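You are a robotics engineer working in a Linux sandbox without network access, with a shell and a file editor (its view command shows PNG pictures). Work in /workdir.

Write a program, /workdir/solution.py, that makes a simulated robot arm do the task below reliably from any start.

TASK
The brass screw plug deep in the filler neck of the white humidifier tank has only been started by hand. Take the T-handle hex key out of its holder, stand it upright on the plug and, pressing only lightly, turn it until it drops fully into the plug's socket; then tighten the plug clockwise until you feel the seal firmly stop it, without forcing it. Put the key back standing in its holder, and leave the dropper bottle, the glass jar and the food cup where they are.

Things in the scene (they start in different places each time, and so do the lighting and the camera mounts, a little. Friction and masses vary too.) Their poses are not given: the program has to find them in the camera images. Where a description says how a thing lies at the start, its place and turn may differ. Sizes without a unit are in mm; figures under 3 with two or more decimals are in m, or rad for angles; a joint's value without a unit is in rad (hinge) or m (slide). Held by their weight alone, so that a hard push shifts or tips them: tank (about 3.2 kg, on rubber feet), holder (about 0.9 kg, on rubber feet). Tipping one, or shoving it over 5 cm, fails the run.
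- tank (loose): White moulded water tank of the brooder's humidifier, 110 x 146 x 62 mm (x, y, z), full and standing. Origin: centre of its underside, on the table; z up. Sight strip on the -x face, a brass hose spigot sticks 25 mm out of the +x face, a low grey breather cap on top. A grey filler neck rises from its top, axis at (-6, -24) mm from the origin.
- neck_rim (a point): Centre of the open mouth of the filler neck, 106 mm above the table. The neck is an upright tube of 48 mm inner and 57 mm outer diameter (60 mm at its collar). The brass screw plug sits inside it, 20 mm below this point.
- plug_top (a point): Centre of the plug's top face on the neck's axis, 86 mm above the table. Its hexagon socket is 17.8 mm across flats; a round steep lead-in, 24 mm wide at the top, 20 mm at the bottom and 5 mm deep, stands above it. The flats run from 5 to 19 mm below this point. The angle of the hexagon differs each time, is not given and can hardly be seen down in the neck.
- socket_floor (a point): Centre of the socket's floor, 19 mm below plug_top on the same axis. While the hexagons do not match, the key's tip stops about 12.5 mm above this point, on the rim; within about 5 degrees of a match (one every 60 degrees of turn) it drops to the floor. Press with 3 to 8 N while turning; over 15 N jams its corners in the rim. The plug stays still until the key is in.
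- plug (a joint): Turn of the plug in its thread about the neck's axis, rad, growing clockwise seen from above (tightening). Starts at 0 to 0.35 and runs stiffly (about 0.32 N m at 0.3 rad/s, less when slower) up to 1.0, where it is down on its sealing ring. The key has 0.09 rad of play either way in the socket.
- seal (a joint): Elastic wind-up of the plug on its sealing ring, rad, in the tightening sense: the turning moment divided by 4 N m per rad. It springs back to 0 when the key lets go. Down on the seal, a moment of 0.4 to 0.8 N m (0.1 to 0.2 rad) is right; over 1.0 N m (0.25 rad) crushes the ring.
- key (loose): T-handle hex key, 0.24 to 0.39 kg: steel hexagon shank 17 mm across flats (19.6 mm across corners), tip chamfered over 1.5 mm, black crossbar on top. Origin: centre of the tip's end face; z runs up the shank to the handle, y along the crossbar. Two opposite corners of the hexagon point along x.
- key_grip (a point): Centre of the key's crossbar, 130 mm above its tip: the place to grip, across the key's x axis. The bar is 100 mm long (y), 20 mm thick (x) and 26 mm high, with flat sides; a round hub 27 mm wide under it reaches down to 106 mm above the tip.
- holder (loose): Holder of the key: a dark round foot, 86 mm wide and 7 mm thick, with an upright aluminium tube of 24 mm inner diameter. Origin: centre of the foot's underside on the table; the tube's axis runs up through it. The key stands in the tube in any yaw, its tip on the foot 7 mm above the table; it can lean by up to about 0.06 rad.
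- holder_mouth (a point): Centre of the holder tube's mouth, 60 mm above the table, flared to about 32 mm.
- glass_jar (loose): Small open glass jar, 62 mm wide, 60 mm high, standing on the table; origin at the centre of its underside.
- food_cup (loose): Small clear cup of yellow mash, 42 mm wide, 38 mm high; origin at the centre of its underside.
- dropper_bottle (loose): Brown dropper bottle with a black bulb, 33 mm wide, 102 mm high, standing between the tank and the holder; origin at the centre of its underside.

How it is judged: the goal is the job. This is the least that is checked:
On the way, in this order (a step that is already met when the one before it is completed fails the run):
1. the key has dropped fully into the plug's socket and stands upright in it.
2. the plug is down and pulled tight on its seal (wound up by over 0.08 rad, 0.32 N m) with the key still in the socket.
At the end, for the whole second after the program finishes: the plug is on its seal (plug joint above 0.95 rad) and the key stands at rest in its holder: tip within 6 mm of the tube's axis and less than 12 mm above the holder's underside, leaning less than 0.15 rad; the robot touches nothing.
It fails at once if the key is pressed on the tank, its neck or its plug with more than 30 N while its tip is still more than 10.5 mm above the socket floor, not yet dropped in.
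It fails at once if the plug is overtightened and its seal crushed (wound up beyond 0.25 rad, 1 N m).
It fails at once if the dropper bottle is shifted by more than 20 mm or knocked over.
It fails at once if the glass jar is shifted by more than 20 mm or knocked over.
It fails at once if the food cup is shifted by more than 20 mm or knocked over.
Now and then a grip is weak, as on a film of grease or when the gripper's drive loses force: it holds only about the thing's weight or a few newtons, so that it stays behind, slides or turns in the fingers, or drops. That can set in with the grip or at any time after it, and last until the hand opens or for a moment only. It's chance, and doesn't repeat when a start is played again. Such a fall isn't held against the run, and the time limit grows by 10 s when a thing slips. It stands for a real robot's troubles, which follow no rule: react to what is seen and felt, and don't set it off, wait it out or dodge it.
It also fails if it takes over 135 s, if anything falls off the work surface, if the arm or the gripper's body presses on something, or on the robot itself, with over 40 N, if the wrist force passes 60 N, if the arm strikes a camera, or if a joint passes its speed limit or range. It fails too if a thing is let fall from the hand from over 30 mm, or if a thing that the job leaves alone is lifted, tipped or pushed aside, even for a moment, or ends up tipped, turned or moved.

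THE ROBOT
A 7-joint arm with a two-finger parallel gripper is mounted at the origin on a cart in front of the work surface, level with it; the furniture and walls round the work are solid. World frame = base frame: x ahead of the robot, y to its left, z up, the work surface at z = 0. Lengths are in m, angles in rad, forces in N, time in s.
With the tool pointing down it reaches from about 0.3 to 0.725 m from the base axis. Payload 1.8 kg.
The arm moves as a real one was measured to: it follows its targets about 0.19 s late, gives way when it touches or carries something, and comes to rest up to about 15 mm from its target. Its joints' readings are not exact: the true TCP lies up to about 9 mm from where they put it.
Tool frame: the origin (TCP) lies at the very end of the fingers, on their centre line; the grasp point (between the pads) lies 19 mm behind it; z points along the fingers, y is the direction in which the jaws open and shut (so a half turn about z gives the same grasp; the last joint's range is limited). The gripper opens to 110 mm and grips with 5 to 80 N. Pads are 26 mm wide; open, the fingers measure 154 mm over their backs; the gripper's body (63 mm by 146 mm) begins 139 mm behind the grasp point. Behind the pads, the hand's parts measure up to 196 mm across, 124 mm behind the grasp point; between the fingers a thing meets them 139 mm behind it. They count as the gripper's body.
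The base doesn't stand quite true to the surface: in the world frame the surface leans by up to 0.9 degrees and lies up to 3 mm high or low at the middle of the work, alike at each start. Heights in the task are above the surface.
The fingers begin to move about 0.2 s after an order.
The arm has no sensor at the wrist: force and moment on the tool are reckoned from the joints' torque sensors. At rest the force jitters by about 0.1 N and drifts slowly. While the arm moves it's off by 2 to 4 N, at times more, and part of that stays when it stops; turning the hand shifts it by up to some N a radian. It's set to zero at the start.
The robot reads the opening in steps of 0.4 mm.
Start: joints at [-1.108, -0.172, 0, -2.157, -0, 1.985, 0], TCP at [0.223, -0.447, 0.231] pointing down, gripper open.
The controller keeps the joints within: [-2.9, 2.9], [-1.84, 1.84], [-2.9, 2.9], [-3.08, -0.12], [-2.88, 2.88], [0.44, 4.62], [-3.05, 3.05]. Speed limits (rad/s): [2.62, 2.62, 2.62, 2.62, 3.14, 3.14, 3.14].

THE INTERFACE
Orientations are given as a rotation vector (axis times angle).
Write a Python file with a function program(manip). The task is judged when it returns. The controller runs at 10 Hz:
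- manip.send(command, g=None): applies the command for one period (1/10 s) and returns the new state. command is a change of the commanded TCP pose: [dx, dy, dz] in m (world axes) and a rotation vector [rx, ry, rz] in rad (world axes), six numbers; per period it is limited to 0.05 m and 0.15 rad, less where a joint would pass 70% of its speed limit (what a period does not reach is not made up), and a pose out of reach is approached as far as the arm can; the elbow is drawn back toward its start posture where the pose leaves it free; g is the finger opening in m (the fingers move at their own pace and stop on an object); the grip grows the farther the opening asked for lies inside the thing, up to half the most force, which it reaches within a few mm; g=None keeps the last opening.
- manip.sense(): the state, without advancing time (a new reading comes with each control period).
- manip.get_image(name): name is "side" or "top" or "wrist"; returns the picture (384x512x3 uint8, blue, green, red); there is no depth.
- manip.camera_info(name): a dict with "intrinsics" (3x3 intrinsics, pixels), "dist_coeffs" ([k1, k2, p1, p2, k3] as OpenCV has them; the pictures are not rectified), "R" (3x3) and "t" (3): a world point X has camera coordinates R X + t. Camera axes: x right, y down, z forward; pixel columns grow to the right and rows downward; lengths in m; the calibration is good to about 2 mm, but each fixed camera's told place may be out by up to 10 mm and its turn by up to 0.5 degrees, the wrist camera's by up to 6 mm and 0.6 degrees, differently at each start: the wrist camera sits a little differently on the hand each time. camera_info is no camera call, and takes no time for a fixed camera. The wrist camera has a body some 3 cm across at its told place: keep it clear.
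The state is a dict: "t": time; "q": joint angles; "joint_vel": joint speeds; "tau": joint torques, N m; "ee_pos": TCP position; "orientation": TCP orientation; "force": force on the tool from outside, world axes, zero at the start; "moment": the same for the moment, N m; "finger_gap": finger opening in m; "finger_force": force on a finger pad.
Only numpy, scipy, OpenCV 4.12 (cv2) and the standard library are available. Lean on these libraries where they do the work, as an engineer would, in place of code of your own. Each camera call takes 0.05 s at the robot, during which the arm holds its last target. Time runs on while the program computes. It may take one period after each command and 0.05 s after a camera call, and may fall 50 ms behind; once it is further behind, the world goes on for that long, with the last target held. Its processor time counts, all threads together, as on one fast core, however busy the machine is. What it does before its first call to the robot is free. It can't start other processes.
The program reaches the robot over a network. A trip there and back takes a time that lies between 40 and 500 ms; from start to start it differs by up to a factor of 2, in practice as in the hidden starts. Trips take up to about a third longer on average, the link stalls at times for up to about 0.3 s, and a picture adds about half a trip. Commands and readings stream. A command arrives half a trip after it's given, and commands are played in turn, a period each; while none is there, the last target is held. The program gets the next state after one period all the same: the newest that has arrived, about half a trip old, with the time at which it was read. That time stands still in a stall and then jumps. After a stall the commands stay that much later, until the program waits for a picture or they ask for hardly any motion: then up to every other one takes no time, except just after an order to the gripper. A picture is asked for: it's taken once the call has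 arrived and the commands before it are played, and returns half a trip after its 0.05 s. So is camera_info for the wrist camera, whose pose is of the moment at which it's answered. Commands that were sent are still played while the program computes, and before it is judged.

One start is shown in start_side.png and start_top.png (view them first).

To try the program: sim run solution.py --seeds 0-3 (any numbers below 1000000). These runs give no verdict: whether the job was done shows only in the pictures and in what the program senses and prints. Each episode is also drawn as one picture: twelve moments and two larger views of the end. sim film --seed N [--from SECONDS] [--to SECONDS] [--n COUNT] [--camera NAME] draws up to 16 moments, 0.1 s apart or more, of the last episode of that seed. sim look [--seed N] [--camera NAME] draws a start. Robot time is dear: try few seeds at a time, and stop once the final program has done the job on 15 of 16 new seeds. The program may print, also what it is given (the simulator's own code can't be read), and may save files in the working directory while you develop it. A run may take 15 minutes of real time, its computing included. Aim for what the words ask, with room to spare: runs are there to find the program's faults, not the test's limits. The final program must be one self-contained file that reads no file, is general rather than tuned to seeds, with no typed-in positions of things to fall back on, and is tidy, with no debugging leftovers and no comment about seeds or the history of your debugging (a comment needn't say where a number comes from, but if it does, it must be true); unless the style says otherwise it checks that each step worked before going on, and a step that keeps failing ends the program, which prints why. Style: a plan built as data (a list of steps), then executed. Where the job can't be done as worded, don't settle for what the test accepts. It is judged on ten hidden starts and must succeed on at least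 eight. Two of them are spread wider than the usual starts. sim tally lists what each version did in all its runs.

View /workdir/start_side.png

View /workdir/start_top.png

```bash
cd /workdir; ls -la; sim --help; sim run --help; sim look --help; sim film --help; nproc; python3 -c "import cv2,scipy,numpy;print(cv2.__version__,scipy.__version__,numpy.__version__)"
```

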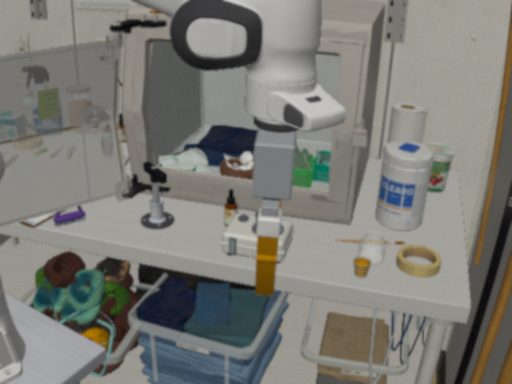

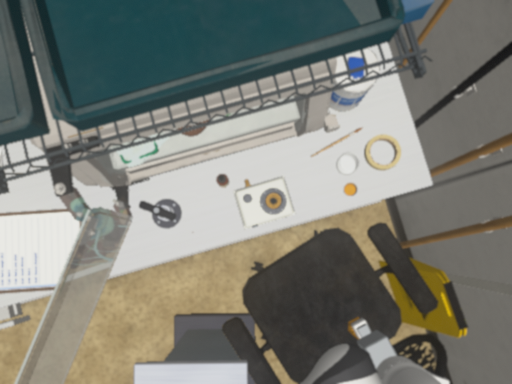

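```text
total 508
drwxr-xr-x  3 agent agent   4096 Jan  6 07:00 .
drwxr-xr-x 23 root  root    4096 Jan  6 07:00 ..
drwxr-xr-x  2 agent agent   4096 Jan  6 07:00 pics
-rw-r--r--  1 agent agent 264380 Jan  1  1970 start_side.png
-rw-r--r--  1 agent agent 237618 Jan  1  1970 start_top.png
usage: sim [-h] {run,look,film,tally} ...

positional arguments:
  {run,look,film,tally}

options:
  -h, --help            show this help message and exit
usage: sim run [-h] [--seeds SEEDS] [--film] program

positional arguments:
  program

options:
  -h, --help     show this help message and exit
  --seeds SEEDS
  --film
usage: sim look [-h] [--seed SEED] [--camera CAMERA]

options:
  -h, --help       show this help message and exit
  --seed SEED
  --camera CAMERA
usage: sim film [-h] [--seed SEED] [--from START] [--to STOP] [--n N]
                [--camera CAMERA]

options:
  -h, --help       show this help message and exit
  --seed SEED
  --from START
  --to STOP
  --n N
  --camera CAMERA
4
4.12.0 1.16.1 2.3.5
```

```bash
cd /workdir; ls -la pics; for s in 1 2 3; do sim look --seed $s; done; sim look --seed 0 --camera wrist; ls pics; sim tally
```

```bash
cd /workdir; mkdir -p dev; cat > dev/probe0.py <<'E'
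import numpy as np, cv2, pickle, time
def program(manip):
    s=manip.sense(); print(s)
    out={}
    for n in ("side","top","wrist"):
        ci=manip.camera_info(n); im=manip.get_image(n); out[n]=(ci,im)
        print(n,{k:np.round(v,4).tolist() for k,v in ci.items()}); print(-np.array(ci['R']).T@np.array(ci['t']), manip.sense()['t'])
    import os
    k=len([f for f in os.listdir('/workdir/dev') if f.startswith('p0_')])
    pickle.dump((s,out),open('/workdir/dev/p0_%d_%d.pkl'%(k,int(time.time()*1000)%100000),'wb'))
E
sim run dev/probe0.py --seeds 0; ls dev
```

```text
total 8
drwxr-xr-x 2 agent agent 4096 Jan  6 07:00 .
drwxr-xr-x 3 agent agent 4096 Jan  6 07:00 ..
picture: /workdir/pics/look_1.png
picture: /workdir/pics/look_2.png
picture: /workdir/pics/look_3.png
picture: /workdir/pics/look_4.png
look_1.png
look_2.png
look_3.png
look_4.png
no runs yet
```

```text
seed 0: ran (3.79 s)
  peaks (forces smoothed over 0.04 s; joint_speed as a share of its limit): {'wrist_N': 0.05, 'joint_speed': 0.0}
  printed:
    {'t': 0.0, 'q': array([-1.10801887e+00, -1.71514675e-01,  3.62000218e-05, -2.15812662e+00,
           -9.70000647e-08,  1.98527050e+00,  3.57024595e-05]), 'joint_vel': array([-0.00209148, -0.00048755, -0.00157566,  0.00019327,  0.0011406 ,
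            0.00317911,  0.00041663]), 'tau': array([ -0.07949952, -26.79713576,  -0.23527511,  25.37366033,
             0.7539551 ,   2.71033291,   0.03745762]), 'ee_pos': array([ 0.22300609, -0.44694569,  0.23038485]), 'orientation': array([-2.67108345e+00,  1.65242681e+00,  1.79677642e-03]), 'force': array([0., 0., 0.]), 'moment': array([-0.00190081, -0.00122952, -0.00285913]), 'finger_force': 0.0, 'finger_gap': 0.11032}
    side {'intrinsics': [[562.968, 0.0, 249.1015], [0.0, 562.968, 198.2276], [0.0, 0.0, 1.0]], 'dist_coeffs': [-0.1934, 0.0, 0.0, 0.0, 0.0], 'R': [[0.4842, -0.8744, -0.0301], [-0.4056, -0.1939, -0.8933], [0.7752, 0.4447, -0.4486]], 't': [-0.4737, 0.2963, 0.9803]}
    [-0.41040771 -0.7927372   0.6901416 ] 0.4917
    top {'intrinsics': [[492.9388, 0.0, 252.4491], [0.0, 492.9388, 193.3243], [0.0, 0.0, 1.0]], 'dist_coeffs': [0.0147, 0.0, 0.0, 0.0, 0.0], 'R': [[-0.0002, -1.0, -0.0055], [-0.9951, 0.0007, -0.0985], [0.0985, 0.0055, -0.9951]], 't': [-0.1771, 0.6396, 1.3588]}
    [ 0.50261993 -0.18502202  1.41425916] 1.1417
    wrist {'intrinsics': [[389.7303, 0.0, 255.4581], [0.0, 389.7303, 187.6112], [0.0, 0.0, 1.0]], 'dist_coeffs': [-0.0713, 0.0, 0.0, 0.0, 0.0], 'R': [[-0.8949, -0.4462, 0.0004], [-0.4368, 0.8764, 0.2026], [-0.0907, 0.1812, -0.9793]], 't': [-0.0039, 0.4625, 0.5562]}
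    [ 0.24904128 -0.50788487  0.45092629] 2.2833
1 run
p0_0_72872.pkl
probe0.py
```

View /workdir/pics/look_1.png

View /workdir/pics/look_2.png

View /workdir/pics/look_4.png

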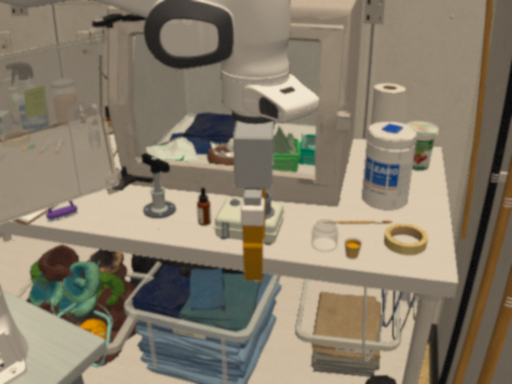

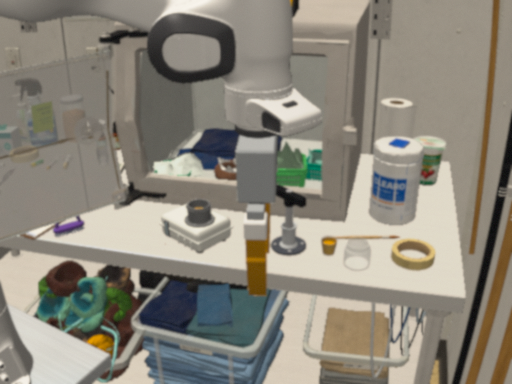

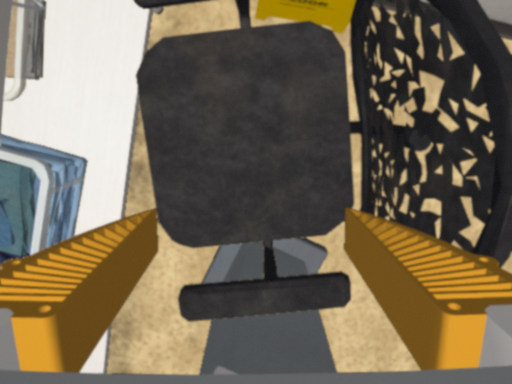

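```bash
cd /workdir; for s in $(seq 0 15); do f=$(sim look --seed $s --camera top | awk '{print $2}'); cp $f dev/top_$s.png; done; python3 -c "
import cv2,numpy as np
ims=[cv2.imread(f'dev/top_{s}.png') for s in range(16)]
print(ims[0].shape)
ims=[i[90:300,60:450] for i in ims]
cv2.imwrite('dev/m.png',np.vstack([np.hstack(ims[i*4:i*4+4]) for i in range(4)]))"
```

View /workdir/dev/m.png

```text
(384, 512, 3)
```

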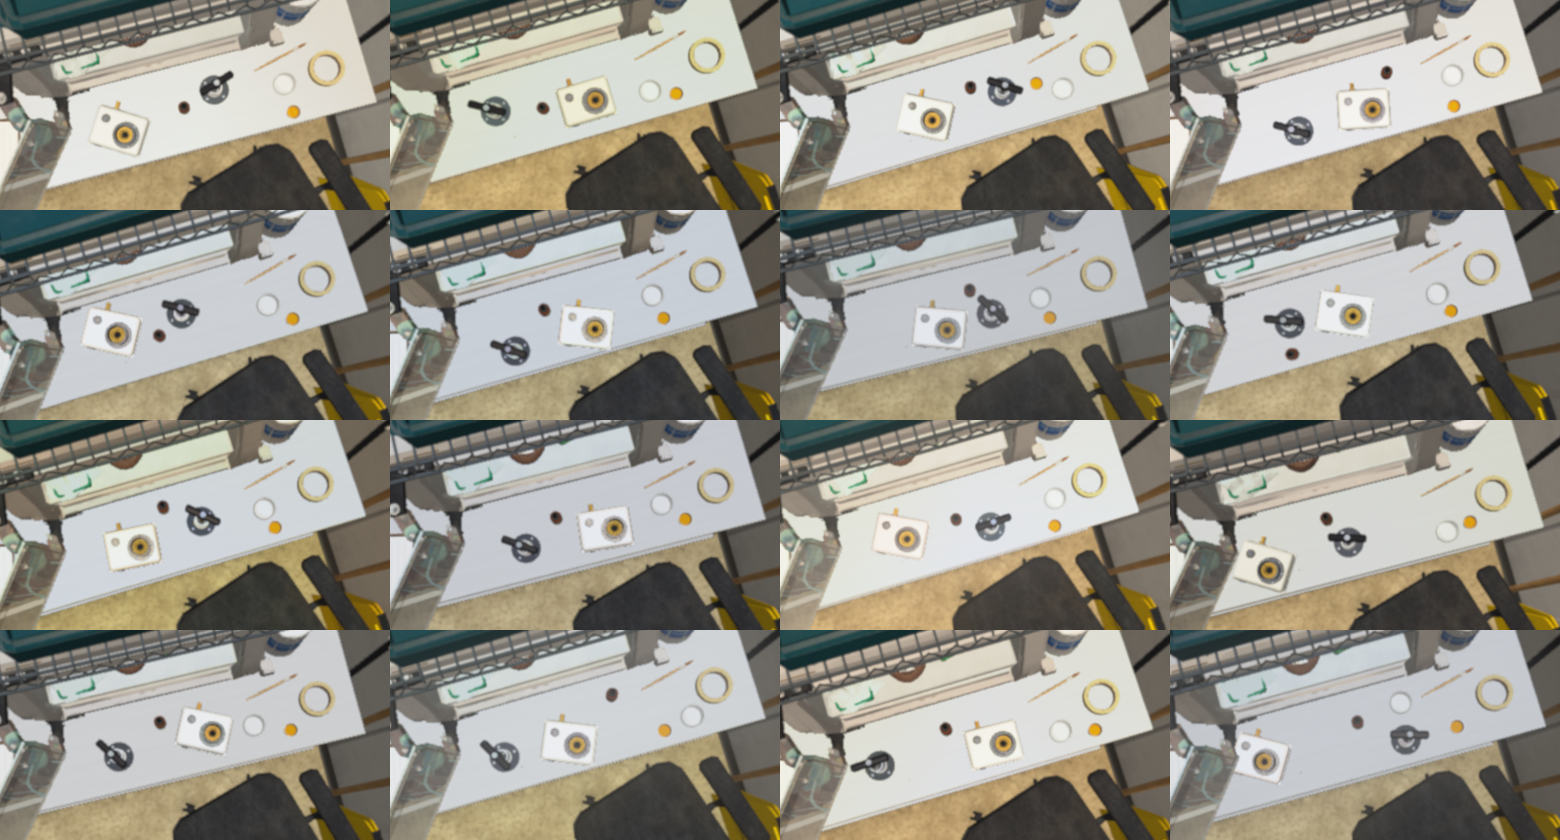

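```bash
cd /workdir; cat > dev/u.py <<'E'
import numpy as np, cv2, pickle, glob
def proj(ci,X):
    X=np.atleast_2d(X).astype(float)
    return cv2.projectPoints(X,cv2.Rodrigues(np.array(ci['R']))[0],np.array(ci['t'],float),np.array(ci['intrinsics']),np.array(ci['dist_coeffs']))[0][:,0]
def ray(ci,uv):
    n=cv2.undistortPoints(np.array(uv,float).reshape(-1,1,2),np.array(ci['intrinsics']),np.array(ci['dist_coeffs']))[:,0]
    R=np.array(ci['R']); return -R.T@np.array(ci['t']), np.c_[n,np.ones(len(n))]@R
def onz(ci,uv,z):
    o,d=ray(ci,uv); return o+d*((z-o[2])/d[:,2])[:,None]
E
python3 -c "
import sys; sys.path.insert(0,'dev')
from u import *
s,o=pickle.load(open(glob.glob('dev/p0_*')[0],'rb'))
for n in ('side','top'):
    ci,im=o[n]; b=cv2.resize(im,None,fx=3,fy=3,interpolation=cv2.INTER_CUBIC)
    for x in np.arange(.3,.91,.1):
        for y in np.arange(-.5,.51,.1):
            p=(proj(ci,[x,y,0])[0]+.5)*3
            cv2.circle(b,tuple(p.astype(int)),2,(0,0,255),-1); cv2.putText(b,'%d,%d'%(round(x*10),round(y*10)),tuple(p.astype(int)+3),0,.35,(0,0,200))
    cv2.imwrite('dev/%s.png'%n,b)
"
```

View /workdir/dev/side.png

View /workdir/dev/top.png

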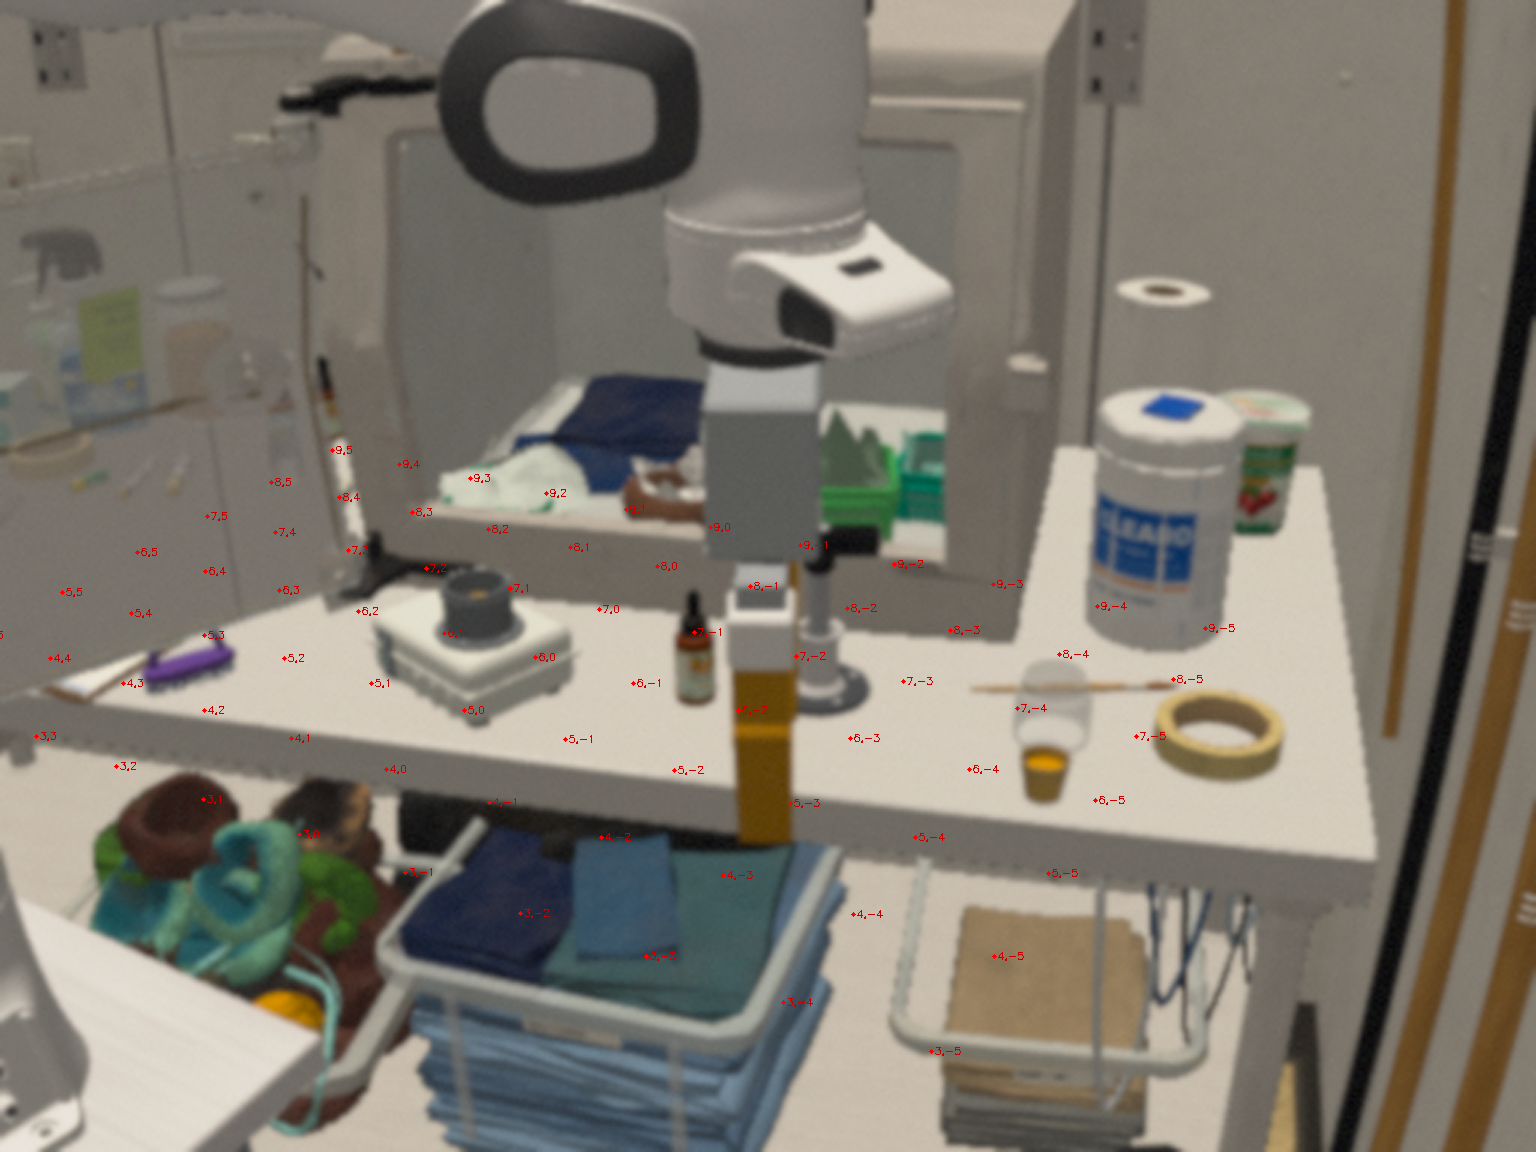

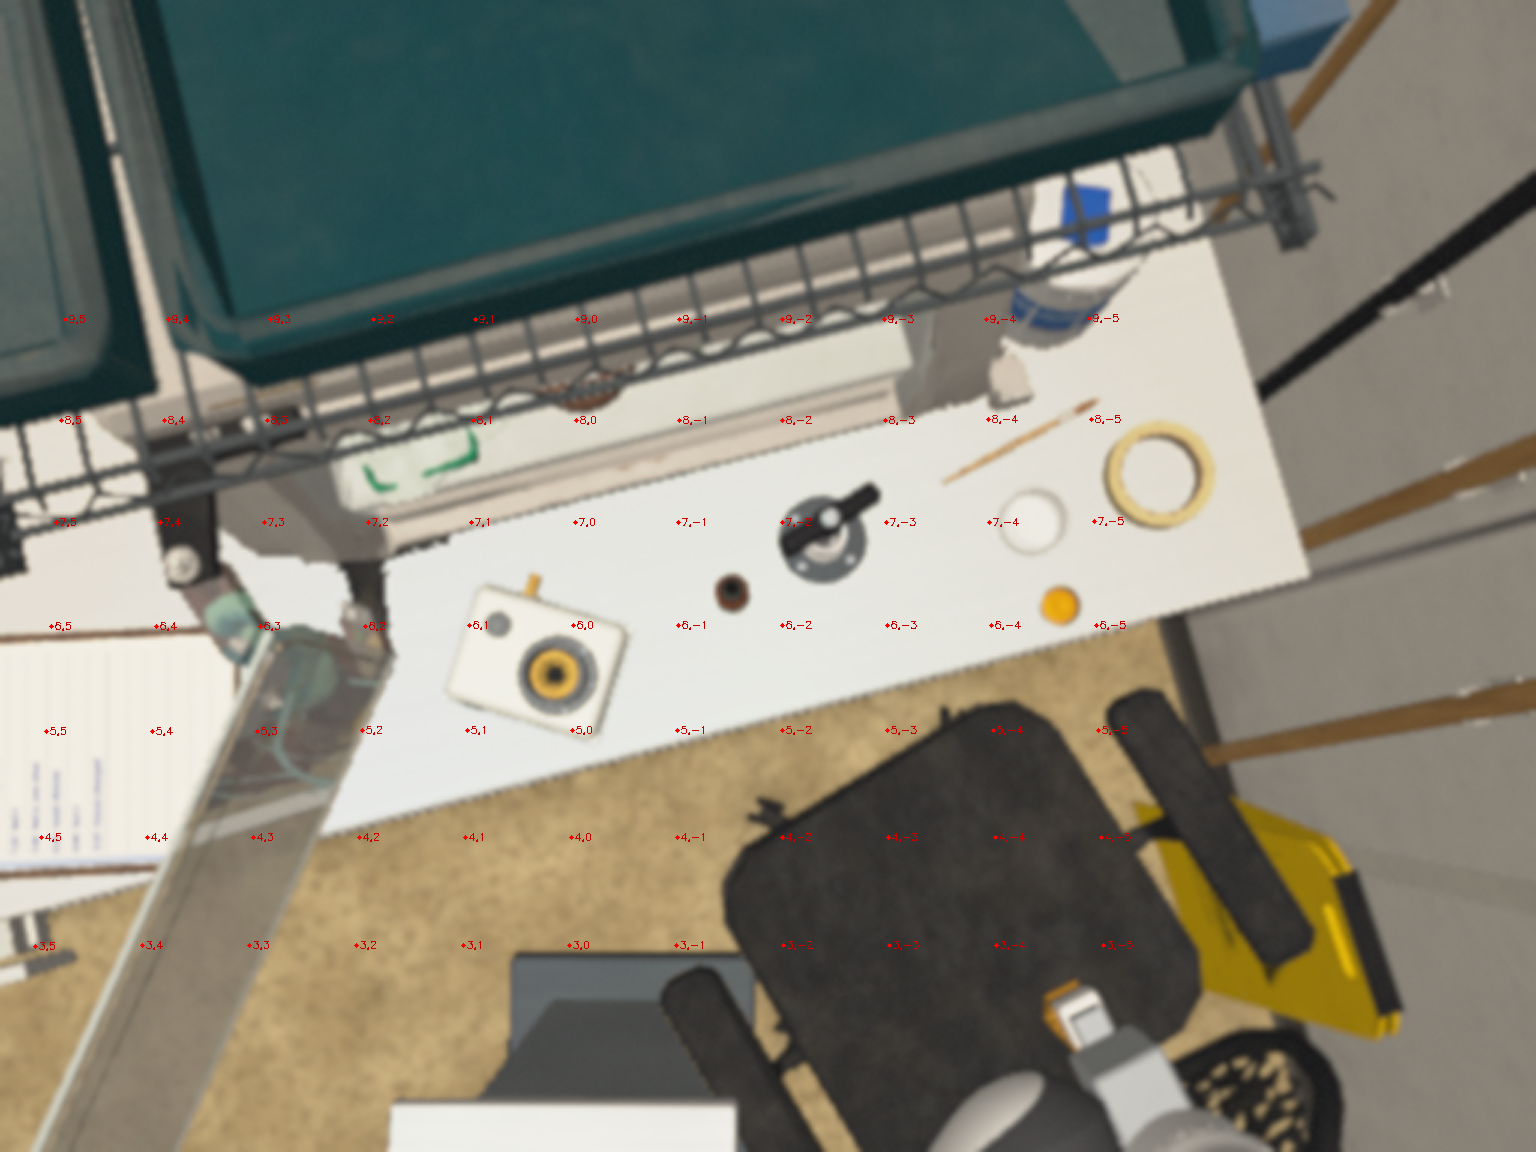

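```bash
cd /workdir; cat >> dev/u.py <<'E'
from scipy.spatial.transform import Rotation as Ro
DH=[(0,.333,0),(0,0,-np.pi/2),(0,.316,np.pi/2),(.0825,0,np.pi/2),(-.0825,.384,-np.pi/2),(0,0,np.pi/2),(.088,.107,np.pi/2)]
def fk(q):
    T=np.eye(4);out=[]
    for (a,d,al),t in zip(DH,q):
        ca,sa,c,s=np.cos(al),np.sin(al),np.cos(t),np.sin(t)
        T=T@np.array([[c,-s,0,a],[s*ca,c*ca,-sa,-d*sa],[s*sa,c*sa,ca,d*ca],[0,0,0,1]]);out.append(T)
    return out
def tri(cs,uvs):
    A=np.zeros((3,3));b=np.zeros(3)
    for c,u in zip(cs,uvs):
        o,d=ray(c,u);d=d[0]/np.linalg.norm(d[0]);P=np.eye(3)-np.outer(d,d);A+=P;b+=P@o
    return np.linalg.solve(A,b)
E
python3 -c "
import sys; sys.path.insert(0,'dev')
from u import *
np.set_printoptions(precision=4,suppress=True)
s,o=pickle.load(open(glob.glob('dev/p0_*')[0],'rb'))
T=fk(s['q'])[-1]; print(T); R=Ro.from_rotvec(s['orientation']).as_matrix(); print(T[:3,:3].T@(s['ee_pos']-T[:3,3])); print(Ro.from_matrix(T[:3,:3].T@R).as_rotvec())
w=o['wrist'][0]; print(R.T@(-np.array(w['R']).T@w['t']-s['ee_pos'])); print(R.T@np.array(w['R']).T)
cs=[o['side'][0],o['top'][0]]
f=lambda a,b: tri(cs,[np.array(a)/3-.33,np.array(b)/3-.33])
print('door top hinge',f((315,140),(265,635)),'bot',f((340,585),(392,660)),'hinge top',f((290,98),(180,563)),'latch',f((1028,362),(1010,380)),'neck',f((478,580),(553,674)))
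for z in (.36,.4): print(onz(cs[1],np.array([[265,635],[35,1150]])/3,z))
for z in (.04,): print(onz(cs[1],np.array([[392,660],[180,1150]])/3,z))
for z in (.6,.7,.8,.9): print(onz(cs[1],np.array([[0,540],[700,375],[1290,220]])/3,z))
print(onz(cs[0],np.array([[1015,640]])/3,0), f((1025,105),(1030,225)))
for z in (.12,.2,.25,.3,.35):
  L=np.hypot(.316,.0825)+np.hypot(.384,.0825)
  print(z,np.sqrt(L**2-(z+.107+np.linalg.norm(s['ee_pos']-T[:3,3])-.333)**2)+.088)
"
```

```text
[[ 0.4464 -0.8948 -0.0006  0.2232]
 [-0.8948 -0.4464  0.0012 -0.4472]
 [-0.0013  0.     -1.      0.4717]
 [ 0.      0.      0.      1.    ]]
[ 0.     -0.      0.2413]
[ 0.  0. -0.]
[ 0.0659  0.0039 -0.2206]
[[-0.0003 -0.9795 -0.2013]
 [ 1.     -0.0004  0.0003]
 [-0.0004 -0.2013  0.9795]]
door top hinge [0.5639 0.1439 0.4433] bot [0.5594 0.1664 0.0518] hinge top [0.605  0.1974 0.4664] latch [ 0.7741 -0.3741  0.2649] neck [0.5485 0.0072 0.0954]
[[0.5678 0.1723 0.36  ]
 [0.2132 0.3179 0.36  ]]
[[0.5653 0.1587 0.4   ]
 [0.2242 0.2988 0.4   ]]
[[0.5642 0.1621 0.04  ]
 [0.1249 0.3409 0.04  ]]
[[ 0.6058  0.2392  0.6   ]
 [ 0.6988 -0.1484  0.6   ]
 [ 0.7871 -0.4811  0.6   ]]
[[ 0.5931  0.1871  0.7   ]
 [ 0.6747 -0.1529  0.7   ]
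 [ 0.7522 -0.4448  0.7   ]]
[[ 0.5805  0.135   0.8   ]
 [ 0.6506 -0.1574  0.8   ]
 [ 0.7172 -0.4084  0.8   ]]
[[ 0.5678  0.0829  0.9   ]
 [ 0.6265 -0.1619  0.9   ]
 [ 0.6823 -0.372   0.9   ]]
[[ 0.8059 -0.3588  0.    ]] [ 0.8308 -0.3511  0.4549]
0.12 0.7945156615073663
0.2 0.7743791808870599
0.25 0.7566451824063278
0.3 0.7345727955576166
0.35 0.7076986202624559
```

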